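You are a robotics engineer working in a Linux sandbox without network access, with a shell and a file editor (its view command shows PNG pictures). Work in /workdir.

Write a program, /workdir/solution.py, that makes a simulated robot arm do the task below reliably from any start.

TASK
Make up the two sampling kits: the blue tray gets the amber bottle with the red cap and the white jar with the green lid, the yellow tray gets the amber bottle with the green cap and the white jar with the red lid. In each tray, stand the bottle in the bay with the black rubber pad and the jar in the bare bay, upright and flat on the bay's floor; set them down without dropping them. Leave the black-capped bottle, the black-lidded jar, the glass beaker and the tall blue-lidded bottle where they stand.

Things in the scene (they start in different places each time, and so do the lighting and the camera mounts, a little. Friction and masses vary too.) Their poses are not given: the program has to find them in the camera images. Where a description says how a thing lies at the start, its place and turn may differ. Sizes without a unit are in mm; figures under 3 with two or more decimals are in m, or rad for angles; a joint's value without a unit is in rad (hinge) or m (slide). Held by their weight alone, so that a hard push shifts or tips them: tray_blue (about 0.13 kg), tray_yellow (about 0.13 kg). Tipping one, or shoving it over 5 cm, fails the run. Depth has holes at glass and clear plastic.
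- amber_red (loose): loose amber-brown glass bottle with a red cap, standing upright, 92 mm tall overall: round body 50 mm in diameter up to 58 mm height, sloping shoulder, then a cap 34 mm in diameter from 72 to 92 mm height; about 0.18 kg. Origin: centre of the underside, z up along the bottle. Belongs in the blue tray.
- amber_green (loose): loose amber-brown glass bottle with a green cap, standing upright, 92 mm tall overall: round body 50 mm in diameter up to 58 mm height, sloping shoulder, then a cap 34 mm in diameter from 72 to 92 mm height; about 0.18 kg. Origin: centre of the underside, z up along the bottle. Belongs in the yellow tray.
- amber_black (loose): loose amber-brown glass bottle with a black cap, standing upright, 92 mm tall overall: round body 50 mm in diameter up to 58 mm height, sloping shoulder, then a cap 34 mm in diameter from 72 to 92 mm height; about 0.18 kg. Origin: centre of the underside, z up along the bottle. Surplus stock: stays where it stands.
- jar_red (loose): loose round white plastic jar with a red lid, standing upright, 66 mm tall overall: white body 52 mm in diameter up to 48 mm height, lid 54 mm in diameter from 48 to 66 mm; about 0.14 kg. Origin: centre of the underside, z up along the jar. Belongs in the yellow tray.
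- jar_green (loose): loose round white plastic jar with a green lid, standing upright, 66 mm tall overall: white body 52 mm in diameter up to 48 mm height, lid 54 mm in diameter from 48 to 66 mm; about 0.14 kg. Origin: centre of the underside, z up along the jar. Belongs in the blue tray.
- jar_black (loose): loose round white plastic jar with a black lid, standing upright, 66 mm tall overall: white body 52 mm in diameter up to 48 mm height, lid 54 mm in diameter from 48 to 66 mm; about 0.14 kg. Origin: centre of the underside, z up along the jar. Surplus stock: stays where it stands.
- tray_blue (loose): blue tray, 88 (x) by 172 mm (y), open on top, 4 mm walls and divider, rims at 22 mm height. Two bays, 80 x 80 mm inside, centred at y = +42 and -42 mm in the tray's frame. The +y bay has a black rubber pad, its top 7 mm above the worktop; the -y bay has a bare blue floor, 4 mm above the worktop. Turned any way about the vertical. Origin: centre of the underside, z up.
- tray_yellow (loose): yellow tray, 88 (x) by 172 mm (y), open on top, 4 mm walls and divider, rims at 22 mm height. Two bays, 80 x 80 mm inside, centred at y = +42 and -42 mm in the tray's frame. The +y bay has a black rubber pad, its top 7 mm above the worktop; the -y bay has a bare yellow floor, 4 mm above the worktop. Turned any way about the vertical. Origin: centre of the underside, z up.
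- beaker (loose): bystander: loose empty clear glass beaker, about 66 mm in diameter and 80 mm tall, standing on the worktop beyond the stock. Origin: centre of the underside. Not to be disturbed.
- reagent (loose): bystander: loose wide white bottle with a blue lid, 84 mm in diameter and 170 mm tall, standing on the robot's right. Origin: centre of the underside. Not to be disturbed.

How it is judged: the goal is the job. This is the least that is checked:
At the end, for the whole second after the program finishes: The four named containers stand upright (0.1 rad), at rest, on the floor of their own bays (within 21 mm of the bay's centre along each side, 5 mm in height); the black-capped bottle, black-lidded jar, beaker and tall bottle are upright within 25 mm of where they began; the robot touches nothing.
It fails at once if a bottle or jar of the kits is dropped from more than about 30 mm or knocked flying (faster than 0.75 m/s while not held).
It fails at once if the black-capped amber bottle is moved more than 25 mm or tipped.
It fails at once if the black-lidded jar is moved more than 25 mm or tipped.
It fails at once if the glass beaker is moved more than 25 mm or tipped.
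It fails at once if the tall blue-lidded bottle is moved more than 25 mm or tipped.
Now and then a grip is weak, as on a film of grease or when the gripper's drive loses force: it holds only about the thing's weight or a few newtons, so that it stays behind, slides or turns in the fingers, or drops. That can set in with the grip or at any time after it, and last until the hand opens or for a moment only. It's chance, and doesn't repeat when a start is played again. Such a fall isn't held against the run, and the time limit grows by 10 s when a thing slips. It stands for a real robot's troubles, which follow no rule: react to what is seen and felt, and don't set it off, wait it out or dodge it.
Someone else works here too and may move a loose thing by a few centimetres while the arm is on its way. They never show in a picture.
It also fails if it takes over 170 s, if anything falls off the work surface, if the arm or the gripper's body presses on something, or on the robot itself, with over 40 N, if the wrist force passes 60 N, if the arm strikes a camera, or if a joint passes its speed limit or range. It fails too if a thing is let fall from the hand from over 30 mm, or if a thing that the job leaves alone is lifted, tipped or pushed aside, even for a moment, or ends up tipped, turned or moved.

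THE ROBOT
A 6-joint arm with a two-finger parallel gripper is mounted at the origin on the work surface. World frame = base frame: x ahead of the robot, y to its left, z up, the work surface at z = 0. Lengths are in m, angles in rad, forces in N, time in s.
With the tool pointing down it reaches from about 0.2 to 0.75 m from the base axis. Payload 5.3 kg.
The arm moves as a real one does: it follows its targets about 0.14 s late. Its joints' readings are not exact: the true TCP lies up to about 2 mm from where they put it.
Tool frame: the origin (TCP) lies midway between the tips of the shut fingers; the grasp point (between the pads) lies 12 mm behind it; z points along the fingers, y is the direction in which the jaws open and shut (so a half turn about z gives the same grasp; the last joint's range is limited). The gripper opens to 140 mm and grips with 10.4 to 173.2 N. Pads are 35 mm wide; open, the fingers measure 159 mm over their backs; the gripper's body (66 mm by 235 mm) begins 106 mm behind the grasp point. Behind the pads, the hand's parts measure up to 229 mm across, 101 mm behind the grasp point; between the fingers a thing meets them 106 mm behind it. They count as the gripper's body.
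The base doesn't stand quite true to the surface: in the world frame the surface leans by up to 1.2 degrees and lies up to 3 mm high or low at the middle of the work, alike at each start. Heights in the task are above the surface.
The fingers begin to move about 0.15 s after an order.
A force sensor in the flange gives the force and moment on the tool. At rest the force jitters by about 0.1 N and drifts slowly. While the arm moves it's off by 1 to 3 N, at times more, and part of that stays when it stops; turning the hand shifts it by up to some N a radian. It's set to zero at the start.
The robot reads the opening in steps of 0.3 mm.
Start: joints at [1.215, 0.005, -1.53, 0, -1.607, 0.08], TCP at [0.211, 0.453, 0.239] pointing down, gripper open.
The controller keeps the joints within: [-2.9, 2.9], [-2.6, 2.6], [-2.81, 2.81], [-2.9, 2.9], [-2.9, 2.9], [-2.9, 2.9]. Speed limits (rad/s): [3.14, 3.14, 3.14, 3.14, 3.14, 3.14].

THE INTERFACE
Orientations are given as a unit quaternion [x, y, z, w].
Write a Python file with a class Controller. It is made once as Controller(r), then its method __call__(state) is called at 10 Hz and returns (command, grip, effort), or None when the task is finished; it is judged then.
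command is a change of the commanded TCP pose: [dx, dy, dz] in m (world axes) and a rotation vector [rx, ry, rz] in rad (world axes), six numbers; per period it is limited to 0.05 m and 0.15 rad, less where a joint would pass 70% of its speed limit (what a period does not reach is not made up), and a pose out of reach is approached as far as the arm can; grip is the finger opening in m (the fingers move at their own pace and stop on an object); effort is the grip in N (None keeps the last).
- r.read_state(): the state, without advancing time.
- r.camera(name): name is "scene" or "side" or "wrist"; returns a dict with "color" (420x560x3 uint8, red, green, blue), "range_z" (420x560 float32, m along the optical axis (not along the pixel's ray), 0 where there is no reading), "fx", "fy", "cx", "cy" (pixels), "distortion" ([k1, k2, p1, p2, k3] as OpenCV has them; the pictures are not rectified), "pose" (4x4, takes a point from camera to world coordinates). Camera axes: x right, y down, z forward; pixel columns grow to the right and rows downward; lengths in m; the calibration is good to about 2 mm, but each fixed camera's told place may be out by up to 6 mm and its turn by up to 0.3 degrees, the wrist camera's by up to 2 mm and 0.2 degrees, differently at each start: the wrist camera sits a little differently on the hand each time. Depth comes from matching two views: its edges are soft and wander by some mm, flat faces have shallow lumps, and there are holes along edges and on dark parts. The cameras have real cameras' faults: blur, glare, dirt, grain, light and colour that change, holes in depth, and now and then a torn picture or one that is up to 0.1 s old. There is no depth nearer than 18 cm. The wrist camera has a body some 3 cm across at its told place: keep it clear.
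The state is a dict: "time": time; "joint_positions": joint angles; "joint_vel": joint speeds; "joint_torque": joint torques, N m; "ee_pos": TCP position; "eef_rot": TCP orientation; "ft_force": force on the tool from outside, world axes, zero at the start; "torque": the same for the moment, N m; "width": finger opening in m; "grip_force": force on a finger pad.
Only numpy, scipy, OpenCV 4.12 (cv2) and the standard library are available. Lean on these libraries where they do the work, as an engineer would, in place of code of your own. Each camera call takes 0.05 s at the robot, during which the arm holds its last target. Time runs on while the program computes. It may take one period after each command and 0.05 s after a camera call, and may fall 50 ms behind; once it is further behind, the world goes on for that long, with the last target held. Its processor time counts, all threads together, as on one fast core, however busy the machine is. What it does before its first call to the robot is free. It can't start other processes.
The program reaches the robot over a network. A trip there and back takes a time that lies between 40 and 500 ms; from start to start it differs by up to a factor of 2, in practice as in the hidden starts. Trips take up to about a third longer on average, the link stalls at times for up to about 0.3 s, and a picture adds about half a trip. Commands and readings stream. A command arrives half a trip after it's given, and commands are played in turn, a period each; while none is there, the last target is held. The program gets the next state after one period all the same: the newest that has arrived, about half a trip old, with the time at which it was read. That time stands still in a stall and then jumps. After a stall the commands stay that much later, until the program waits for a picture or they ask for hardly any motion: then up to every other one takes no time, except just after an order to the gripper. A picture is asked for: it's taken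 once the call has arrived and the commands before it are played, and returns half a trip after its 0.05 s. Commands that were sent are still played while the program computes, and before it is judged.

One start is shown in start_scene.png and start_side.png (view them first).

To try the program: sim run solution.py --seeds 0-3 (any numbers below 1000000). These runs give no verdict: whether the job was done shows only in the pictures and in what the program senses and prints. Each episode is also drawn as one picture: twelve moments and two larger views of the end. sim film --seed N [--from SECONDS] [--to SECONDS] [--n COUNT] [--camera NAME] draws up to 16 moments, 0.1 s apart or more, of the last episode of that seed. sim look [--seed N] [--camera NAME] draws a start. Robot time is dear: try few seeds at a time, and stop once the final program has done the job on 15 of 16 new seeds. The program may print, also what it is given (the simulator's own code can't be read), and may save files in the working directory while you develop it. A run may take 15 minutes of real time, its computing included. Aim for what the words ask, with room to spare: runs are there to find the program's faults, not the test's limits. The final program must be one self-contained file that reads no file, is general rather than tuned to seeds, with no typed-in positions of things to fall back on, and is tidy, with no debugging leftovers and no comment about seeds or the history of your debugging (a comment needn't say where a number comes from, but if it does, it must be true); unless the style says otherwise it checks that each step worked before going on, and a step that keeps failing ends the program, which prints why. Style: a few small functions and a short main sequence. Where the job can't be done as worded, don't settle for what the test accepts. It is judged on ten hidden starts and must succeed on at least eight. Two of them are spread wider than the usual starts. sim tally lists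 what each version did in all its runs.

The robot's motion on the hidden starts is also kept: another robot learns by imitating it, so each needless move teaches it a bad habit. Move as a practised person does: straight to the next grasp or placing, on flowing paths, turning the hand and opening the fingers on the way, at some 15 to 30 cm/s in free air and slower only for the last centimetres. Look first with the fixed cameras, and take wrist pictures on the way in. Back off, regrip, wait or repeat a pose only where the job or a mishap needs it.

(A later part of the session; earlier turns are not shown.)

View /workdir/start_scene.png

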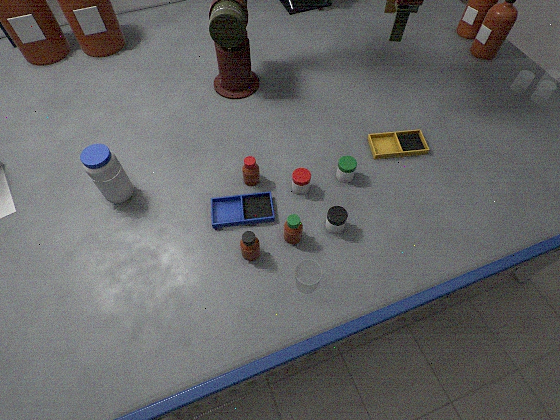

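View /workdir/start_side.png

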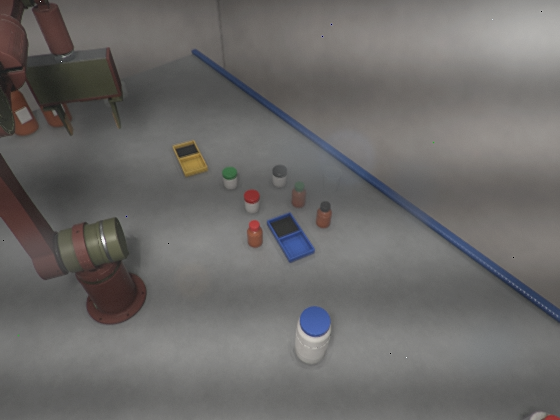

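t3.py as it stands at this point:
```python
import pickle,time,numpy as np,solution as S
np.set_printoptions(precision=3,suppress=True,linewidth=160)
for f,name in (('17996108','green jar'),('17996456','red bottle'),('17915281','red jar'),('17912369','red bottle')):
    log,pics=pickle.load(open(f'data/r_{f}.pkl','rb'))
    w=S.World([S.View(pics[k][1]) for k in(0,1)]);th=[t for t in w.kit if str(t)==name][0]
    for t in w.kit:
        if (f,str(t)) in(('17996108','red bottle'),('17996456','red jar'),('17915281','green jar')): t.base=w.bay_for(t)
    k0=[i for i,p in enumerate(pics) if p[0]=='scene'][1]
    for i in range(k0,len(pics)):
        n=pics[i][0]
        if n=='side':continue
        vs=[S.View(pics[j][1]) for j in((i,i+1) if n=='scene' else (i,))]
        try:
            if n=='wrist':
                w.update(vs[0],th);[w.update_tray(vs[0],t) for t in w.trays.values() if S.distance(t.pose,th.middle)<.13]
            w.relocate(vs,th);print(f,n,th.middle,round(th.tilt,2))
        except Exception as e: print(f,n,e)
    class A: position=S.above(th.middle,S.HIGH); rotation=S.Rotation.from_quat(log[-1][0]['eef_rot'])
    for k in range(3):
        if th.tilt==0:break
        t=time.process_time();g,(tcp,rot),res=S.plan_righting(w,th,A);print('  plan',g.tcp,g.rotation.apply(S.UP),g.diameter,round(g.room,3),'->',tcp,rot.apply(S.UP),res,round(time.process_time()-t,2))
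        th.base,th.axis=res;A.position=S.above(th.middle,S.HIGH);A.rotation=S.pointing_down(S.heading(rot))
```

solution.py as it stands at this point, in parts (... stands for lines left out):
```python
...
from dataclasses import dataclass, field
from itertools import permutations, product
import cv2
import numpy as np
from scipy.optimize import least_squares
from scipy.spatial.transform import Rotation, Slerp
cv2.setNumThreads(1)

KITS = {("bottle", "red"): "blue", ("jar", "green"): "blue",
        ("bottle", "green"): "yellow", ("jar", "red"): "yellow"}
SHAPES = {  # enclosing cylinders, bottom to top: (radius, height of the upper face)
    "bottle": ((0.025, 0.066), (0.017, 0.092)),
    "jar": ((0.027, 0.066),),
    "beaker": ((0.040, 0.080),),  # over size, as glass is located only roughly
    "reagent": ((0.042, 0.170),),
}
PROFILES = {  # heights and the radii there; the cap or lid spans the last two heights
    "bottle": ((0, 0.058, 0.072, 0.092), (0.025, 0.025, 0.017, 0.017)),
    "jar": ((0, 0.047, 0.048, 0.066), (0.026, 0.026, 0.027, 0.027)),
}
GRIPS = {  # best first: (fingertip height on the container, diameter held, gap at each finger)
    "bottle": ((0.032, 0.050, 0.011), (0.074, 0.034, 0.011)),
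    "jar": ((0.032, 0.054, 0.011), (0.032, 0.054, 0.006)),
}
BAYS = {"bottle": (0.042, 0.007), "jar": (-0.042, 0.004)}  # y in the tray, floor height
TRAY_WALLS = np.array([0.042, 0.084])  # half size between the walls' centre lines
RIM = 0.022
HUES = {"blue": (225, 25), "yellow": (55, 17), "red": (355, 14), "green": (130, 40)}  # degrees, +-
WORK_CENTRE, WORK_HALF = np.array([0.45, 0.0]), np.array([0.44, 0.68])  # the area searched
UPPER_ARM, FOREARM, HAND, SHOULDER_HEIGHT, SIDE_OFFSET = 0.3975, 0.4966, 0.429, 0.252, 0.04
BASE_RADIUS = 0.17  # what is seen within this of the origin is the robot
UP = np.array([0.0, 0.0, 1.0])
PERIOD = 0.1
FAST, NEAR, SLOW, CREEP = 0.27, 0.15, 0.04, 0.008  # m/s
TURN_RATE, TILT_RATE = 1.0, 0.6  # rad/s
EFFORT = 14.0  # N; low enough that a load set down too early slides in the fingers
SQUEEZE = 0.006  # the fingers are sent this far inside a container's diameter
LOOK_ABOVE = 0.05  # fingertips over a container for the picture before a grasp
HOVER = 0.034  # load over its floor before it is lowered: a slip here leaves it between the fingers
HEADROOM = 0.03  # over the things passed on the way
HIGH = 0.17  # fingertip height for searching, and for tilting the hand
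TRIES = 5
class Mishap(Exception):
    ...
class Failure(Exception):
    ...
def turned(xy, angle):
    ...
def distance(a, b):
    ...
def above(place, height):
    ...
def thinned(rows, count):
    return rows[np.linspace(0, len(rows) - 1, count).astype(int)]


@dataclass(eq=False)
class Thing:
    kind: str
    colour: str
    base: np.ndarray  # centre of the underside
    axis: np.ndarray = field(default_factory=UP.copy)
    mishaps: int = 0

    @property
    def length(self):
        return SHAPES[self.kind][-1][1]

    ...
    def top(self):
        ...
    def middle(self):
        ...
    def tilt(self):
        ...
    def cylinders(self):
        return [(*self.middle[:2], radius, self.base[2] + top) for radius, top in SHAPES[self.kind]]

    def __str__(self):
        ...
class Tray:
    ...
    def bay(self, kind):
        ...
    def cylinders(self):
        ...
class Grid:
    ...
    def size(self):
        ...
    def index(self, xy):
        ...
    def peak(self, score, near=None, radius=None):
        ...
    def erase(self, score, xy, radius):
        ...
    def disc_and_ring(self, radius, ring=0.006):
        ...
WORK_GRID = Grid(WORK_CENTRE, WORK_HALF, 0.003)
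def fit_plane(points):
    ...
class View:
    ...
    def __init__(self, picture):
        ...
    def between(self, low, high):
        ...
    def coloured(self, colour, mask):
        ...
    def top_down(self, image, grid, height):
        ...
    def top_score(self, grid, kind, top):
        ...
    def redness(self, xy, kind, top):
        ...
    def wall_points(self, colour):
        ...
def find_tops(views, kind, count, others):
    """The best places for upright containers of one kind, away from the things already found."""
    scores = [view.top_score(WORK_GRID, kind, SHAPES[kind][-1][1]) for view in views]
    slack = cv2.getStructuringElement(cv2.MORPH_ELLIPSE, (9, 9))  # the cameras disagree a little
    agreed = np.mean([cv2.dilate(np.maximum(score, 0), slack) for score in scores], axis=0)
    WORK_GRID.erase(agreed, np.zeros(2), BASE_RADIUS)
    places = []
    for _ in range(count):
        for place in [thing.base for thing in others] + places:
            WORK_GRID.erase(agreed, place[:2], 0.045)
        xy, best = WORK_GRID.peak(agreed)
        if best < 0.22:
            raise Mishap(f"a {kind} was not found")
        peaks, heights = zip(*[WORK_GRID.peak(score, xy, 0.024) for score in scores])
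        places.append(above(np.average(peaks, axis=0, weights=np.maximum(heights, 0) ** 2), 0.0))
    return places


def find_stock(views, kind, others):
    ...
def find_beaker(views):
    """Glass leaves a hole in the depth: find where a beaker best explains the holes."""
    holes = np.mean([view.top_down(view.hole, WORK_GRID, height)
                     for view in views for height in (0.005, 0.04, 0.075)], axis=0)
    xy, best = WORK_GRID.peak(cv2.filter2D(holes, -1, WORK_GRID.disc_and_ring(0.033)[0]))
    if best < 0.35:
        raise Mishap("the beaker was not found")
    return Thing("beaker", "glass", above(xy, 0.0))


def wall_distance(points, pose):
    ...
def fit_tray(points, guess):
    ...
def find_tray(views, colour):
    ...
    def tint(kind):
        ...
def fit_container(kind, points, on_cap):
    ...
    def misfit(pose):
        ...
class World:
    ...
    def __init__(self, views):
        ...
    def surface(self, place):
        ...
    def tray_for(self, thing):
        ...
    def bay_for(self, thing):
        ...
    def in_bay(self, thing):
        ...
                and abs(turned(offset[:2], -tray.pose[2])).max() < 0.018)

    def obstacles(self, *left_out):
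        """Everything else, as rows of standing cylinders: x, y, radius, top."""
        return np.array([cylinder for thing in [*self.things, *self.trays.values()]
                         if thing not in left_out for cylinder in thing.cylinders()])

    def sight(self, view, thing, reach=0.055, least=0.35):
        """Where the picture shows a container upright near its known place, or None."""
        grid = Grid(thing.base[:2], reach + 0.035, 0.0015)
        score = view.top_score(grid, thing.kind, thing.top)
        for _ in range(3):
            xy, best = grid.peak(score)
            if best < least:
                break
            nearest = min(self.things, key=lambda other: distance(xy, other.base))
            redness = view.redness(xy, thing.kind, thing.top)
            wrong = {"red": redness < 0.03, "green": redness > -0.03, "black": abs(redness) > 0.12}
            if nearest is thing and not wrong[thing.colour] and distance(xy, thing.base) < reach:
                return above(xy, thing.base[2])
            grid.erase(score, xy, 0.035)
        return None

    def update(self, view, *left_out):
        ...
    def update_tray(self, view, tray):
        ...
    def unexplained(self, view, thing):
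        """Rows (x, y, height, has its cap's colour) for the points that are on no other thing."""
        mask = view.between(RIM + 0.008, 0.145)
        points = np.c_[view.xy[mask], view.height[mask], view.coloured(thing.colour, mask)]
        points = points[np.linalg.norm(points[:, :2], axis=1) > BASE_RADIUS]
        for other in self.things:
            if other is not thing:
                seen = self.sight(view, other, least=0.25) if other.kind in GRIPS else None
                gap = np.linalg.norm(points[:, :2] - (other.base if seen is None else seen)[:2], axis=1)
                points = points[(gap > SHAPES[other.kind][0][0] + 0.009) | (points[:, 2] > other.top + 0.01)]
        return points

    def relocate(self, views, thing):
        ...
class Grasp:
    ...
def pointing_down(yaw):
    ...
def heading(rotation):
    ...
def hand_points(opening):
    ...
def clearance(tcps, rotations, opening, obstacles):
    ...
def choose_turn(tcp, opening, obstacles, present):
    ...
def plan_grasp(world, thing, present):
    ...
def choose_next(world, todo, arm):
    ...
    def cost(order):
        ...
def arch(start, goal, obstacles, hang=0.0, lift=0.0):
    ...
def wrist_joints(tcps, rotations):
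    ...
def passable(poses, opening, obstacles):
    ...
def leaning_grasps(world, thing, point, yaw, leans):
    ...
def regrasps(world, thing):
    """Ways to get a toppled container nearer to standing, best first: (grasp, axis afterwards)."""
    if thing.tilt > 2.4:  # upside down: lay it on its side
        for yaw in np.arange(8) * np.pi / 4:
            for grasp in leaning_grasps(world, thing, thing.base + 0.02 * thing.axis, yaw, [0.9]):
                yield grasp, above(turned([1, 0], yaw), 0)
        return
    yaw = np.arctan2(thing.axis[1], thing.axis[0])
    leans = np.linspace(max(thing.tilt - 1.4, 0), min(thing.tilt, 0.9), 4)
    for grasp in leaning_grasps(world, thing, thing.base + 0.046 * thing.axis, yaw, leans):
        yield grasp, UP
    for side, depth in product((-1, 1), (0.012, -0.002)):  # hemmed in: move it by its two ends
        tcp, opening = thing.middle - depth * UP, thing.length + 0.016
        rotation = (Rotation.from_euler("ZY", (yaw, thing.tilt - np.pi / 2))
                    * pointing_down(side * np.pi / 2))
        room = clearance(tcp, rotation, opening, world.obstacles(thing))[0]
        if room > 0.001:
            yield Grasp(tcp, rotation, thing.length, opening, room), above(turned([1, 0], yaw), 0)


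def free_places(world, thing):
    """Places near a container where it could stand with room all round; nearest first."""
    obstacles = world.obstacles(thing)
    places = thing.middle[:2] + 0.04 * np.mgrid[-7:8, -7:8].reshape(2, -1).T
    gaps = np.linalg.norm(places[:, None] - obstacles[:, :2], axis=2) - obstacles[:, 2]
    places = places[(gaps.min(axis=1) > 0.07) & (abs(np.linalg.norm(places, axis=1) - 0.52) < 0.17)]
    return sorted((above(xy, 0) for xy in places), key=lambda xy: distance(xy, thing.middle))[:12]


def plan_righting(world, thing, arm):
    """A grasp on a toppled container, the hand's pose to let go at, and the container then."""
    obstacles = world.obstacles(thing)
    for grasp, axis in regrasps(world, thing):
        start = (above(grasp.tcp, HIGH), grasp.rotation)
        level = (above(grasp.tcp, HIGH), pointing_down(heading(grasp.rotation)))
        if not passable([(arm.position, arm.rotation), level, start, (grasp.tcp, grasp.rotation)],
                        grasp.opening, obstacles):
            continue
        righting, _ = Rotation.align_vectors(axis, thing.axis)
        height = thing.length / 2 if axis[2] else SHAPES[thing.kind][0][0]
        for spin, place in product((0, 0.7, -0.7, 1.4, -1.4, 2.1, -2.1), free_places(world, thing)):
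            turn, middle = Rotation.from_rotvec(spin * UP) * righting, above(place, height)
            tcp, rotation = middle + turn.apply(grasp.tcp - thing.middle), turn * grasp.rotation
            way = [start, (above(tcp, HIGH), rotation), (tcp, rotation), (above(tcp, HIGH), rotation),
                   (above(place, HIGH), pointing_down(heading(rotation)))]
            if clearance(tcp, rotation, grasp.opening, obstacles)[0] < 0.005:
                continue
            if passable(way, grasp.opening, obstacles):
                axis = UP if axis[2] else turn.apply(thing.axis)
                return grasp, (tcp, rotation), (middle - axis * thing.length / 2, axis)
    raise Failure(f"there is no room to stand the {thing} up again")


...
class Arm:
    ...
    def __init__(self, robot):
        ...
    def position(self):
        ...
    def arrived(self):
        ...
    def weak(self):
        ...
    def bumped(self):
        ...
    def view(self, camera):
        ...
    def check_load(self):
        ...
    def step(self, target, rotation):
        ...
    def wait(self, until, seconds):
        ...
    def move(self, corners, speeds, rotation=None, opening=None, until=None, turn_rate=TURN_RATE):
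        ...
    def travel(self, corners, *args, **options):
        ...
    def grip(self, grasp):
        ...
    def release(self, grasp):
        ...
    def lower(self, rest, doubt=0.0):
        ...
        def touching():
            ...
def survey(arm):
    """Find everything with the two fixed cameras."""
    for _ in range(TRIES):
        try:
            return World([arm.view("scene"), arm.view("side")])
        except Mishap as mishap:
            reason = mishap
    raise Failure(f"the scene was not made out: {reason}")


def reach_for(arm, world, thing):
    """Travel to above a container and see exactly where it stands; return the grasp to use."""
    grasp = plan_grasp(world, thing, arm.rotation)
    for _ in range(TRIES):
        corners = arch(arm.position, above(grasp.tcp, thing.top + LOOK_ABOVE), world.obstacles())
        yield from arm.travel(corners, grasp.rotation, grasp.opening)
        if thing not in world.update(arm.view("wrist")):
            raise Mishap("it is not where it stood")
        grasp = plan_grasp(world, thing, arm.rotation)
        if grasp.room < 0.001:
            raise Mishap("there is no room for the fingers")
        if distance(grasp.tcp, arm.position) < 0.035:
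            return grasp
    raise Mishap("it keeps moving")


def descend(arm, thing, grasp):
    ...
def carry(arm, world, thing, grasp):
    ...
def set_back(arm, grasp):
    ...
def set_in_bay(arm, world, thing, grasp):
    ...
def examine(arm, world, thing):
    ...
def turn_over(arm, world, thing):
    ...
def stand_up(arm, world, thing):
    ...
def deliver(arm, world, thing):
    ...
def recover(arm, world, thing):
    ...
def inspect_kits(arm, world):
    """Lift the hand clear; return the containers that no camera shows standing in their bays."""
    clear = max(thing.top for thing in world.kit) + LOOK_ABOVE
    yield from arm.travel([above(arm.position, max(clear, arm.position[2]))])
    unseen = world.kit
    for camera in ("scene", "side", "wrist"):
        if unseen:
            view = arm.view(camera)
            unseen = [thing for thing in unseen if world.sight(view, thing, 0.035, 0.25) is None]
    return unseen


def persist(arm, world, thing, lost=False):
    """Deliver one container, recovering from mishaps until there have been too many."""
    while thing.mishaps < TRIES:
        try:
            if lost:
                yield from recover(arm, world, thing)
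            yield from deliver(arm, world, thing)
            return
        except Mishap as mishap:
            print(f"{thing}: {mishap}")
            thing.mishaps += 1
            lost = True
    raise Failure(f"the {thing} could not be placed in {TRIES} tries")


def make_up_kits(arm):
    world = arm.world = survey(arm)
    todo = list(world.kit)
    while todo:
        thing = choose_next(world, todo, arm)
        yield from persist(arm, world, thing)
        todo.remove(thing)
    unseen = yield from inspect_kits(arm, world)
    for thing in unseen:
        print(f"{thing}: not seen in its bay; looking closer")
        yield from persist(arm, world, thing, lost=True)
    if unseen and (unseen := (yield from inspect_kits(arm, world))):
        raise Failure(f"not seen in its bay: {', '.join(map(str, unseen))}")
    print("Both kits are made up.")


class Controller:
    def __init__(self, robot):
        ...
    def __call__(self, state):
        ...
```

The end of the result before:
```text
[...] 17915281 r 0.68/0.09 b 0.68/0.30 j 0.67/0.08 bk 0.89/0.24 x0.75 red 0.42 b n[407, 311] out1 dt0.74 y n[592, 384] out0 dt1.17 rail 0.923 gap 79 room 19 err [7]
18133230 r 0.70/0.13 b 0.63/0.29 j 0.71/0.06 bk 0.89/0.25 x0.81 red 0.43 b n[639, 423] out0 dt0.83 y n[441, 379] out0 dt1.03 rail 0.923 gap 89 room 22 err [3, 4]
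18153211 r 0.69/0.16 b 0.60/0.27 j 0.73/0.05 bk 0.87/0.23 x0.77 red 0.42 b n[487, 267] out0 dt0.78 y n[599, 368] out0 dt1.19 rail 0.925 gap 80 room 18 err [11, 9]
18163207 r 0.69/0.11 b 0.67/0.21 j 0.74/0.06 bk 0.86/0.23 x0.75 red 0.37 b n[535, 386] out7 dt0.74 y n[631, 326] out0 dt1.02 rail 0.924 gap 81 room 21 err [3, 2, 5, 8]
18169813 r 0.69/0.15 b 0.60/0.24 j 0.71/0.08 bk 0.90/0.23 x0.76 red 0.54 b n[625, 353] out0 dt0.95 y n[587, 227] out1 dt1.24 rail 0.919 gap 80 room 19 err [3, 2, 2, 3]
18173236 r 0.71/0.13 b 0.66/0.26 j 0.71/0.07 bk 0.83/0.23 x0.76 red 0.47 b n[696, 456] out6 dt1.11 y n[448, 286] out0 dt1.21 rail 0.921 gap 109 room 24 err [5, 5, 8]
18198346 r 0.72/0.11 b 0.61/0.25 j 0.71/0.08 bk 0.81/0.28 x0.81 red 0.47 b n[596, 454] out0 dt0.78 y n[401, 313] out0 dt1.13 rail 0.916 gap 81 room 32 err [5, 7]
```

```bash
cd /workdir; python3 - <<'E'
s=open('solution.py').read()
def rep(a,b):
    global s
    assert s.count(a)==1,a
    s=s.replace(a,b)
rep("best < 0.22","best < 0.28")
rep("reach=0.055, least=0.35","reach=0.055");rep("if best < least:","if best < 0.35:")
rep(", least=0.25)",")");rep("0.035, 0.25)","0.035)")
rep('''    "beaker": ((0.040, 0.080),),  # over size, as glass is located only roughly
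    "reagent": ((0.042, 0.170),),
}
''','''    "beaker": ((0.033, 0.080),),
    "reagent": ((0.042, 0.170),),
}
BERTH = {"beaker": 0.008, "reagent": 0.015}  # added radius: only the fixed cameras locate these
''')
rep('''    mishaps: int = 0
''','')
rep('''    @property
    def length(self):''','''    @property
    def radius(self):
        return SHAPES[self.kind][0][0] + BERTH.get(self.kind, 0)

    @property
    def length(self):''')
rep('''        return [(*self.middle[:2], radius, self.base[2] + top) for radius, top in SHAPES[self.kind]]''','''        return [(*self.middle[:2], radius + BERTH.get(self.kind, 0), self.base[2] + top)
                for radius, top in SHAPES[self.kind]]''')
rep("(gap > SHAPES[other.kind][0][0] + 0.009)","(gap > other.radius + 0.009)")
rep("else SHAPES[thing.kind][0][0]","else thing.radius")
rep("WORK_GRID.disc_and_ring(0.033)[0]","disc")
rep("    holes = np.mean(","    disc, _ = WORK_GRID.disc_and_ring(SHAPES[\"beaker\"][0][0])\n    holes = np.mean(")
rep("    while thing.mishaps < TRIES:","    for _ in range(TRIES):")
rep("            thing.mishaps += 1\n","")
rep('''    if unseen and (unseen := (yield from inspect_kits(arm, world))):
        raise Failure(f"not seen in its bay: {', '.join(map(str, unseen))}")
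''','''    if unseen:
        unseen = yield from inspect_kits(arm, world)
    if unseen:
        raise Failure(f"not seen in its bay: {', '.join(map(str, unseen))}")
''')
open('solution.py','w').write(s)
E
awk 'length>105' solution.py; python3 t3.py | grep plan; sed -n '/^# -* moving/,$p' solution.py
```

```text
        path = [np.convolve(np.pad(np.interp(ticks, times, column), 3, "edge"), (1, 2, 2, 1), "valid") / 6
            return (yield from self.move([self.position + 0.03 * UP, *corners], speeds, *args, **options))
                                  until=lambda: arm.weak() and distance(arm.position, grasp.tcp) < 0.01)):
  plan [ 0.35  -0.333  0.046] [-0.783 -0.    -0.622] 0.054 0.003 -> [ 0.297 -0.333  0.027] [ 0.629  0.001 -0.778] (array([ 0.277, -0.333,  0.027]), array([ 1., -0.,  0.])) 0.01
  plan [ 0.31  -0.333  0.015] [ 0. -0. -1.] 0.066 0.015 -> [ 0.31  -0.333  0.015] [-0. -0. -1.] (array([ 0.277, -0.333,  0.027]), array([ 1., -0.,  0.])) 0.04
  plan [ 0.31  -0.333  0.015] [-0. -0. -1.] 0.066 0.015 -> [ 0.31  -0.333  0.015] [-0. -0. -1.] (array([ 0.277, -0.333,  0.027]), array([ 1., -0.,  0.])) 0.04
  plan [0.614 0.186 0.013] [ 0.004  0.001 -1.   ] 0.092 0.013 -> [0.534 0.106 0.013] [-0. -0. -1.] (array([0.49 , 0.092, 0.025]), array([ 0.953,  0.302, -0.   ])) 0.03
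  plan [0.532 0.106 0.011] [-0.162 -0.051 -0.985] 0.05 0.008 -> [0.54  0.094 0.044] [ 0.453 -0.875 -0.17 ] (array([0.534, 0.106, 0.   ]), array([0., 0., 1.])) 0.06
  plan [0.71  0.028 0.011] [-0.136  0.079 -0.988] 0.054 0.009 -> [0.666 0.18  0.044] [ 0.331 -0.928 -0.17 ] (array([0.661, 0.193, 0.   ]), array([0., 0., 1.])) 0.04
  plan [ 0.127 -0.502  0.018] [ 0.482 -0.388 -0.785] 0.05 0.007 -> [ 0.08  -0.455  0.042] [-0.627  0.505 -0.594] (array([ 0.084, -0.459,  0.   ]), array([0., 0., 1.])) 0.07
# ---------------------------------------------------------------- moving

class Arm:
    """Streams commands. Its generators, and the steps built on them, yield one per period."""

    def __init__(self, robot):
        self.robot = robot
        self.state = robot.read_state()
        self.target = np.array(self.state["ee_pos"], float)  # as commanded, in the world frame
        self.rotation = Rotation.from_quat(self.state["eef_rot"])
        self.opening = self.state["width"]
        self.world = None
        self.holding = False

    @property
    def position(self):
        return self.target - self.world.surface(self.target) * UP

    def arrived(self):
        return np.linalg.norm(self.state["ee_pos"] - self.target) < 0.0012

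    def weak(self):
        return self.state["grip_force"] < 0.8 * EFFORT

    def bumped(self):
        return np.linalg.norm(self.state["ft_force"]) > 20

    def view(self, camera):
        picture = self.robot.camera(camera)
        self.state = self.robot.read_state()
        self.check_load()
        return View(picture)

    def check_load(self):
        if self.holding and self.state["width"] < self.opening + 0.002:
            self.holding = False
            raise Mishap("it slipped out of the fingers")

    def step(self, target, rotation):
        change = np.r_[target - self.target, (rotation * self.rotation.inv()).as_rotvec()]
        self.target, self.rotation = target, rotation
        yield change, self.opening, EFFORT
        self.check_load()

    def wait(self, until, seconds):
        """Hold still until a condition is met; say whether it was."""
        for _ in range(round(seconds / PERIOD)):
            if until():
                return True
            yield from self.step(self.target, self.rotation)
        return until()

    def move(self, corners, speeds, rotation=None, opening=None, until=None, turn_rate=TURN_RATE):
        """Follow legs with rounded corners, turning and opening the hand while it travels across.

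        Say whether the end was reached before the condition `until` was met.
        """
        rotation = self.rotation if rotation is None else rotation
        points = np.array([self.target] + [p + self.world.surface(p) * UP for p in corners])
        legs = np.diff(points, axis=0)
        share = np.linalg.norm(legs[:, :2], axis=1) + np.r_[1e-6, np.zeros(len(legs) - 1)]
        share /= share.sum()
        angle = (rotation * self.rotation.inv()).magnitude()
        durations = np.maximum(np.linalg.norm(legs, axis=1) / speeds, share * angle / turn_rate)
        times = np.cumsum(np.r_[0, durations + 1e-6])
        ticks = np.linspace(0, times[-1], int(np.ceil(times[-1] / PERIOD)) + 1)
        path = [np.convolve(np.pad(np.interp(ticks, times, column), 3, "edge"), (1, 2, 2, 1), "valid") / 6
                for column in (*points.T, np.r_[0, np.cumsum(share)])]
        turn = Slerp([0, 1], Rotation.concatenate([self.rotation, rotation]))
        for *target, progress in np.transpose(path)[1:]:
            if opening is not None and progress > 0.6:
                self.opening = opening
            yield from self.step(np.array(target), turn(np.clip(progress, 0, 1)))
            if until is not None and until():
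                return False
        return True

    def travel(self, corners, *args, **options):
        """Move at full speed, but ease away from a container for the first centimetres."""
        if distance(corners[0], self.position) < 0.001 and corners[0][2] > self.position[2] + 0.05:
            speeds = [NEAR] + [FAST] * len(corners)
            return (yield from self.move([self.position + 0.03 * UP, *corners], speeds, *args, **options))
        return (yield from self.move(corners, FAST, *args, **options))

    def grip(self, grasp):
        self.opening = grasp.diameter - SQUEEZE
        yield from self.wait(lambda: self.state["grip_force"] > 2, 1.5)
        yield from self.wait(lambda: not self.weak(), 0.2)
        if abs(self.state["width"] - grasp.diameter) > 0.0035:
            raise Mishap("the fingers did not close on it")
        self.holding = True

    def release(self, grasp):
        self.holding, self.opening = False, grasp.opening
        if not (yield from self.wait(lambda: self.state["width"] > grasp.diameter + 0.004, 2.0)):
            raise Failure("the gripper does not open")

    def lower(self, rest, doubt=0.0):
        """Lower the load to about where it will rest, then creep on until its floor is felt."""
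        unloaded = self.state["ft_force"][2]

        def touching():
            return self.state["ft_force"][2] > unloaded + 4

        end = rest + (doubt - 0.001) * UP
        yield from self.move([above(end, min(end[2] + 0.018, self.position[2])), end + 0.008 * UP, end],
                             (NEAR, NEAR, SLOW))
        yield from self.wait(lambda: touching() or self.arrived(), 1.5)
        if not touching():
            yield from self.move([rest - (doubt + 0.005) * UP], CREEP, until=touching)


# ---------------------------------------------------------------- the steps

def survey(arm):
    """Find everything with the two fixed cameras."""
    for _ in range(TRIES):
        try:
            return World([arm.view("scene"), arm.view("side")])
        except Mishap as mishap:
            reason = mishap
    raise Failure(f"the scene was not made out: {reason}")


def reach_for(arm, world, thing):
    """Travel to above a container and see exactly where it stands; return the grasp to use."""
    grasp = plan_grasp(world, thing, arm.rotation)
    for _ in range(TRIES):
        corners = arch(arm.position, above(grasp.tcp, thing.top + LOOK_ABOVE), world.obstacles())
        yield from arm.travel(corners, grasp.rotation, grasp.opening)
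        if thing not in world.update(arm.view("wrist")):
            raise Mishap("it is not where it stood")
        grasp = plan_grasp(world, thing, arm.rotation)
        if grasp.room < 0.001:
            raise Mishap("there is no room for the fingers")
        if distance(grasp.tcp, arm.position) < 0.035:
            return grasp
    raise Mishap("it keeps moving")


def descend(arm, thing, grasp):
    """Come down round a container, lining up with it before the fingers reach its top."""
    arm.opening = grasp.opening
    corners = [above(grasp.tcp, thing.top + 0.028), grasp.tcp + 0.012 * UP, grasp.tcp]
    if not (yield from arm.move(corners, (NEAR, NEAR, 2 * SLOW), grasp.rotation, until=arm.bumped)):
        raise Mishap("the fingers ran into something")


def carry(arm, world, thing, grasp):
    """Grip a container and bring it over its bay. If the grip fades on lifting, set it back."""
    hang = grasp.tcp[2] - thing.base[2]
    rest, obstacles = world.bay_for(thing) + hang * UP, world.obstacles(thing)
    rotation, _ = choose_turn(rest, grasp.opening, obstacles, arm.rotation)
    for _ in range(TRIES):
        yield from arm.grip(grasp)
        corners = arch(arm.position, rest + HOVER * UP, obstacles, hang, thing.top + HEADROOM)
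        if (yield from arm.travel(corners, rotation,
                                  until=lambda: arm.weak() and distance(arm.position, grasp.tcp) < 0.01)):
            return
        print(f"{thing}: the grip faded; gripping again")
        yield from set_back(arm, grasp)
    raise Mishap("the grip keeps fading")


def set_back(arm, grasp):
    """Return a load to where it was taken from, making sure it is still held before lowering it."""
    if arm.position[2] > grasp.tcp[2] + 0.025:
        yield from arm.wait(arm.arrived, 1.0)
        yield from arm.move([above(grasp.tcp, min(arm.position[2], grasp.tcp[2] + HOVER))], NEAR,
                            grasp.rotation)
        yield from arm.wait(arm.arrived, 1.0)
    yield from arm.move([grasp.tcp], 2 * SLOW, grasp.rotation)
    yield from arm.release(grasp)


def set_in_bay(arm, world, thing, grasp):
    """See exactly where the tray is, and stand the container in its bay."""
    tray = world.tray_for(thing)
    for camera in ("wrist", "wrist", "scene", "side"):
        view = arm.view(camera)
        if camera == "wrist":
            world.update(view, thing)
        if world.update_tray(view, tray):
            break
    else:
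        raise Failure(f"the {tray.colour} tray is no longer to be seen")
    bay = tray.bay(thing.kind)
    rest = bay + grasp.tcp - thing.base
    if distance(rest, arm.position) > 0.012:
        yield from arm.move([above(rest, arm.position[2])], NEAR)
    yield from arm.lower(rest)
    thing.base = bay
    yield from arm.release(grasp)


def examine(arm, world, thing):
    """Look closely at a fallen container, until it is well in view and has stopped rolling."""
    for _ in range(3 * TRIES):
        before = thing.middle
        viewpoint = above(before - arm.rotation.apply([0.03, 0, 0]), HIGH)
        if distance(viewpoint, arm.position) > 0.02:
            rotation, _ = choose_turn(viewpoint, arm.opening, world.obstacles(), arm.rotation)
            yield from arm.move(arch(arm.position, viewpoint, world.obstacles()), FAST, rotation)
        yield from arm.wait(arm.arrived, 1.0)
        view = arm.view("wrist")
        world.update(view, thing)
        for tray in world.trays.values():
            if distance(tray.pose, before) < 0.13:
                world.update_tray(view, tray)
        world.relocate([view], thing)
        if thing.tilt == 0 or distance(thing.middle, before) < 0.002:
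            return
    raise Mishap("it keeps rolling")


def turn_over(arm, world, thing):
    """Take a toppled container with a leaning hand, turn it, and put it down in a free place."""
    grasp, (tcp, rotation), result = plan_righting(world, thing, arm)
    over, level = above(grasp.tcp, HIGH), pointing_down(heading(grasp.rotation))
    yield from arm.move([over], FAST, level, grasp.opening)
    yield from arm.move([over], FAST, grasp.rotation, turn_rate=TILT_RATE)
    if not (yield from arm.move([grasp.tcp + 0.02 * UP, grasp.tcp], (NEAR, SLOW), until=arm.bumped)):
        raise Mishap("the fingers ran into something")
    yield from arm.grip(grasp)
    yield from arm.travel([over])
    yield from arm.move([above(tcp, HIGH)], NEAR, rotation, turn_rate=TILT_RATE)
    yield from arm.move([tcp + HOVER * UP], NEAR)
    yield from arm.wait(arm.arrived, 1.0)
    yield from arm.lower(tcp, doubt=0.003)
    thing.base, thing.axis = result
    yield from arm.release(grasp)
    yield from arm.travel([above(tcp, HIGH)])
    level = pointing_down(heading(rotation))
    yield from arm.move([above(thing.middle, HIGH)], FAST, level, turn_rate=TILT_RATE)


def stand_up(arm, world, thing):
    """Get a container upright, if it has toppled."""
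    for _ in range(TRIES):
        if thing.tilt > 0:
            yield from examine(arm, world, thing)
        if thing.tilt == 0:
            return
        yield from turn_over(arm, world, thing)
    raise Failure(f"the {thing} could not be stood up again")


def deliver(arm, world, thing):
    """Bring one container to its bay."""
    yield from stand_up(arm, world, thing)
    grasp = yield from reach_for(arm, world, thing)
    if not world.in_bay(thing):
        yield from descend(arm, thing, grasp)
        yield from carry(arm, world, thing, grasp)
        yield from set_in_bay(arm, world, thing, grasp)


def recover(arm, world, thing):
    """Lift the empty hand clear and find a container again, moving aside if the hand hides it."""
    if arm.holding:
        raise Failure(f"the {thing} is in the hand, and cannot be placed")
    arm.opening = max(arm.opening, GRIPS[thing.kind][0][1] + 0.012)
    yield from arm.move([above(arm.position, HIGH)], FAST)
    yield from arm.move([arm.position], FAST, pointing_down(heading(arm.rotation)), turn_rate=TILT_RATE)
    for _ in range(TRIES):
        try:
            return world.relocate([arm.view("scene"), arm.view("side")], thing)
        except Mishap as mishap:
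            reason = mishap
        aside = turned(arm.position[:2], -0.3 * np.sign(arm.position[1]))
        yield from arm.move([above(aside, HIGH + 0.06)], FAST)
    raise Failure(f"the {thing} is lost: {reason}")


def inspect_kits(arm, world):
    """Lift the hand clear; return the containers that no camera shows standing in their bays."""
    clear = max(thing.top for thing in world.kit) + LOOK_ABOVE
    yield from arm.travel([above(arm.position, max(clear, arm.position[2]))])
    unseen = world.kit
    for camera in ("scene", "side", "wrist"):
        if unseen:
            view = arm.view(camera)
            unseen = [thing for thing in unseen if world.sight(view, thing, 0.035) is None]
    return unseen


def persist(arm, world, thing, lost=False):
    """Deliver one container, recovering from mishaps until there have been too many."""
    for _ in range(TRIES):
        try:
            if lost:
                yield from recover(arm, world, thing)
            yield from deliver(arm, world, thing)
            return
        except Mishap as mishap:
            print(f"{thing}: {mishap}")
            lost = True
    raise Failure(f"the {thing} could not be placed in {TRIES} tries")


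def make_up_kits(arm):
    world = arm.world = survey(arm)
    todo = list(world.kit)
    while todo:
        thing = choose_next(world, todo, arm)
        yield from persist(arm, world, thing)
        todo.remove(thing)
    unseen = yield from inspect_kits(arm, world)
    for thing in unseen:
        print(f"{thing}: not seen in its bay; looking closer")
        yield from persist(arm, world, thing, lost=True)
    if unseen:
        unseen = yield from inspect_kits(arm, world)
    if unseen:
        raise Failure(f"not seen in its bay: {', '.join(map(str, unseen))}")
    print("Both kits are made up.")


class Controller:
    def __init__(self, robot):
        self.arm = Arm(robot)
        self.job = make_up_kits(self.arm)

    def __call__(self, state):
        self.arm.state = state
        try:
            return next(self.job, None)
        except (Mishap, Failure) as reason:
            print(f"Stopped: {reason}")
            return None
```

```bash
cd /workdir; python3 - <<'E'
s=open('solution.py').read()
def rep(a,b):
    global s
    assert s.count(a)==1,a
    s=s.replace(a,b)
rep("0.04 * np.mgrid[-7:8, -7:8].reshape(2, -1).T","0.04 * np.mgrid[-7.5:8, -7.5:8].reshape(2, -1).T")
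rep("- 0.52) < 0.17)]","- 0.52) < 0.11)]")
rep("where it could stand with room all round; nearest first","that are in easy reach and have room all round; nearest first")
rep('''        path = [np.convolve(np.pad(np.interp(ticks, times, column), 3, "edge"), (1, 2, 2, 1), "valid") / 6
''','''        window = np.array([1, 2, 2, 1]) / 6
        path = [np.convolve(np.pad(np.interp(ticks, times, column), 3, "edge"), window, "valid")
''')
rep('''        if distance(corners[0], self.position) < 0.001 and corners[0][2] > self.position[2] + 0.05:
            speeds = [NEAR] + [FAST] * len(corners)
            return (yield from self.move([self.position + 0.03 * UP, *corners], speeds, *args, **options))
        return (yield from self.move(corners, FAST, *args, **options))
''','''        speeds = [FAST] * len(corners)
        if distance(corners[0], self.position) < 0.001 and corners[0][2] > self.position[2] + 0.05:
            corners, speeds = [self.position + 0.03 * UP, *corners], [NEAR, *speeds]
        return (yield from self.move(corners, speeds, *args, **options))
''')
rep('''    for _ in range(TRIES):
        yield from arm.grip(grasp)
''','''
    def fading():
        return arm.weak() and distance(arm.position, grasp.tcp) < 0.01

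    for _ in range(TRIES):
        yield from arm.grip(grasp)
''')
rep('''        if (yield from arm.travel(corners, rotation,
                                  until=lambda: arm.weak() and distance(arm.position, grasp.tcp) < 0.01)):
''','''        if (yield from arm.travel(corners, rotation, until=fading)):
''')
rep('''        """Lower the load to about where it will rest, then creep on until its floor is felt."""''','''        """Lower the load to about where it will rest, then creep on until its floor is felt.

        A weak grip lets the load slide instead, so the creep ends 5 mm past the expected floor.
        """''')
open('solution.py','w').write(s)
E
python3 t3.py | grep plan
cat > t6.py <<'E'
import pickle,numpy as np
from solution import *
for f in '17852196 17853265 17855184 17854999 17871142 17872041 18169813 18173236 18153211 18163207 18198346'.split():
    log,pics=pickle.load(open(f'data/r_{f}.pkl','rb'));w=World([View(pics[k][1]) for k in(0,1)])
    a=View(pics[0][1]);b=View([p for p in pics if p[0]=='scene'][-1][1]);o=f
    for t in w.things:
        if t.colour=='black':
            p,q=w.sight(a,t),w.sight(b,t);o+=f' {t}: {None if q is None or p is None else round(1000*distance(p,q),1)}'
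    for tr in w.trays.values():
        p,q=[fit_tray(v.wall_points(tr.colour),tr.pose) for v in(a,b)]
        if q is None: o+=' ?';continue
        o+=f' | {tr.colour} moved {1000*distance(p,q):.0f}';tr.pose=q
    for t in w.kit:t.base=w.bay_for(t)
    o+=' off-centre '+str([None if (q:=w.sight(b,t)) is None else round(1000*distance(q,t.base)) for t in w.kit])
    P=np.array([s['ee_pos'] for s,*_ in log]);T=np.array([s['time'] for s,*_ in log]);d=np.diff(T);k=d>.05;v=np.linalg.norm(np.diff(P,axis=0),axis=1)[k]/d[k]
    print(o,'vmax %.2f'%v.max())
E
python3 t6.py
```

```text
  plan [ 0.35  -0.333  0.046] [-0.783 -0.    -0.622] 0.054 0.003 -> [ 0.317 -0.313  0.027] [ 0.629  0.001 -0.778] (array([ 0.297, -0.313,  0.027]), array([ 1., -0.,  0.])) 0.01
  plan [ 0.33  -0.313  0.015] [ 0. -0. -1.] 0.066 0.015 -> [ 0.31  -0.333  0.015] [-0. -0. -1.] (array([ 0.277, -0.333,  0.027]), array([ 1., -0.,  0.])) 0.03
  plan [ 0.31  -0.333  0.015] [-0. -0. -1.] 0.066 0.015 -> [ 0.29  -0.313  0.015] [-0. -0. -1.] (array([ 0.257, -0.313,  0.027]), array([ 1., -0.,  0.])) 0.03
  plan [0.614 0.186 0.013] [ 0.004  0.001 -1.   ] 0.092 0.013 -> [0.554 0.086 0.013] [-0. -0. -1.] (array([0.51 , 0.072, 0.025]), array([ 0.953,  0.302, -0.   ])) 0.03
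  plan [0.552 0.086 0.011] [-0.162 -0.051 -0.985] 0.05 0.008 -> [0.54  0.054 0.044] [ 0.453 -0.875 -0.17 ] (array([0.534, 0.066, 0.   ]), array([0., 0., 1.])) 0.05
  plan [0.71  0.028 0.011] [-0.136  0.079 -0.988] 0.054 0.009 -> [ 0.45  -0.216  0.044] [ 0.634  0.755 -0.17 ] (array([ 0.441, -0.227,  0.   ]), array([0., 0., 1.])) 0.05
  plan [ 0.127 -0.502  0.018] [ 0.482 -0.388 -0.785] 0.05 0.007 -> [ 0.06  -0.475  0.042] [-0.627  0.505 -0.594] (array([ 0.064, -0.479,  0.   ]), array([0., 0., 1.])) 0.07
17852196 black bottle: 2.1 black jar: 1.5 | blue moved 1 | yellow moved 1 off-centre [9, 11, 11, 8] vmax 0.28
17853265 black bottle: 2.1 black jar: 0.0 | blue moved 1 | yellow moved 1 off-centre [8, 9, 7, 8] vmax 0.27
17855184 black bottle: 2.1 black jar: 1.5 | blue moved 1 | yellow moved 1 off-centre [14, 6, 5, 14] vmax 0.27
17854999 black bottle: 2.1 black jar: 1.5 | blue moved 1 | yellow moved 0 off-centre [11, 7, 6, 13] vmax 0.27
17871142 black bottle: 0.0 black jar: 0.0 | blue moved 2 | yellow moved 1 off-centre [6, 6, 8, 2] vmax 0.27
17872041 black bottle: 0.0 black jar: 2.1 | blue moved 1 | yellow moved 2 off-centre [12, 3, 12, 8] vmax 0.27
18169813 black bottle: 1.5 black jar: 12.8 | blue moved 1 | yellow moved 0 off-centre [None, 6, 8, 7] vmax 0.28
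18173236 black bottle: 1.5 black jar: 0.0 | blue moved 14 | yellow moved 1 off-centre [7, 6, 6, 6] vmax 0.28
18153211 black bottle: 1.5 black jar: 1.5 | blue moved 0 | yellow moved 1 off-centre [7, 11, 11, 9] vmax 0.27
18163207 black bottle: 2.1 black jar: 2.1 | blue moved 1 | yellow moved 7 off-centre [8, None, 8, 16] vmax 0.28
18198346 black bottle: None black jar: 3.4 | blue moved 0 | yellow moved 2 off-centre [8, 6, 8, 6] vmax 0.28
```

```bash
cd /workdir; python3 - <<'E'
s=open('solution.py').read()
def rep(a,b):
    global s
    assert s.count(a)==1,a
    s=s.replace(a,b)
rep("# hemmed in: move it by its two ends","# awkward: move and turn it by its ends")
rep("yield Grasp(tcp, rotation, thing.length, opening, room), above(turned([1, 0], yaw), 0)","yield Grasp(tcp, rotation, thing.length, opening, room), above(turned([1, 0], yaw + 0.7), 0)")
open('solution.py','w').write(s)
E
python3 t3.py | grep plan | head -5;  sim run solution.py --seeds 100-107
```

```text
  plan [ 0.35  -0.333  0.046] [-0.783 -0.    -0.622] 0.054 0.003 -> [ 0.317 -0.313  0.027] [ 0.629  0.001 -0.778] (array([ 0.297, -0.313,  0.027]), array([ 1., -0.,  0.])) 0.01
  plan [ 0.33  -0.313  0.015] [ 0. -0. -1.] 0.066 0.015 -> [ 0.31  -0.333  0.015] [-0. -0. -1.] (array([ 0.285, -0.354,  0.027]), array([ 0.765,  0.644, -0.   ])) 0.03
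  plan [ 0.316 -0.328  0.014] [-0.308 -0.259 -0.916] 0.054 0.007 -> [ 0.26  -0.345  0.04 ] [ 0.7    0.59  -0.402] (array([ 0.25 , -0.353,  0.   ]), array([0., 0., 1.])) 0.03
  plan [0.614 0.186 0.013] [ 0.004  0.001 -1.   ] 0.092 0.013 -> [0.554 0.086 0.013] [ 0.001 -0.001 -1.   ] (array([0.529, 0.047, 0.025]), array([ 0.535,  0.845, -0.   ])) 0.03
  plan [0.553 0.084 0.011] [-0.091 -0.144 -0.985] 0.05 0.008 -> [0.54  0.054 0.044] [ 0.453 -0.875 -0.17 ] (array([0.534, 0.066, 0.   ]), array([0., 0., 1.])) 0.06
seed 100: ran (34.31 s, 0.16 s of it while the program computed)
  peaks (forces smoothed over 0.04 s; joint_speed as a share of its limit): {'wrist_N': 10.12, 'joint_speed': 0.24}
  printed:
    Both kits are made up.
seed 101: ran (35.05 s, 0.16 s of it while the program computed)
  peaks (forces smoothed over 0.04 s; joint_speed as a share of its limit): {'wrist_N': 12.36, 'joint_speed': 0.25}
  printed:
    Both kits are made up.
seed 102: ran (39.03 s, 0.17 s of it while the program computed)
  peaks (forces smoothed over 0.04 s; joint_speed as a share of its limit): {'wrist_N': 9.19, 'joint_speed': 0.21}; upsets: ['amber_red was moved 26 mm at 11.6 s']
  printed:
    Both kits are made up.
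seed 103: ran (39.96 s, 0.38 s of it while the program computed)
  peaks (forces smoothed over 0.04 s; joint_speed as a share of its limit): {'wrist_N': 24.25, 'joint_speed': 0.23}; upsets: ['amber_red was moved 18 mm at 2.1 s']
  printed:
    red jar: the grip faded; gripping again
    red jar: it slipped out of the fingers
    Both kits are made up.
seed 104: ran (32.67 s, 0.16 s of it while the program computed)
  peaks (forces smoothed over 0.04 s; joint_speed as a share of its limit): {'wrist_N': 8.52, 'joint_speed': 0.25}
  printed:
    Both kits are made up.
seed 105: ran (35.88 s, 0.15 s of it while the program computed)
  peaks (forces smoothed over 0.04 s; joint_speed as a share of its limit): {'wrist_N': 9.7, 'joint_speed': 0.19}; upsets: ['amber_red was moved 29 mm at 2.8 s']
  printed:
    Both kits are made up.
seed 106: ran (35.15 s, 0.15 s of it while the program computed)
  peaks (forces smoothed over 0.04 s; joint_speed as a share of its limit): {'wrist_N': 15.37, 'joint_speed': 0.2}
  printed:
    Both kits are made up.
seed 107: ran (35.54 s, 0.16 s of it while the program computed)
  peaks (forces smoothed over 0.04 s; joint_speed as a share of its limit): {'wrist_N': 21.11, 'joint_speed': 0.18}
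  printed:
    Both kits are made up.
seed 100 drawn, picture: /workdir/pics/film_36_100.png
seed 101 drawn, picture: /workdir/pics/film_36_101.png
seed 102 drawn, picture: /workdir/pics/film_36_102.png
seed 103 drawn, picture: /workdir/pics/film_36_103.png
seed 104 drawn, picture: /workdir/pics/film_36_104.png
seed 105 drawn, picture: /workdir/pics/film_36_105.png
seed 106 drawn, picture: /workdir/pics/film_36_106.png
seed 107 drawn, picture: /workdir/pics/film_36_107.png
8 run
```

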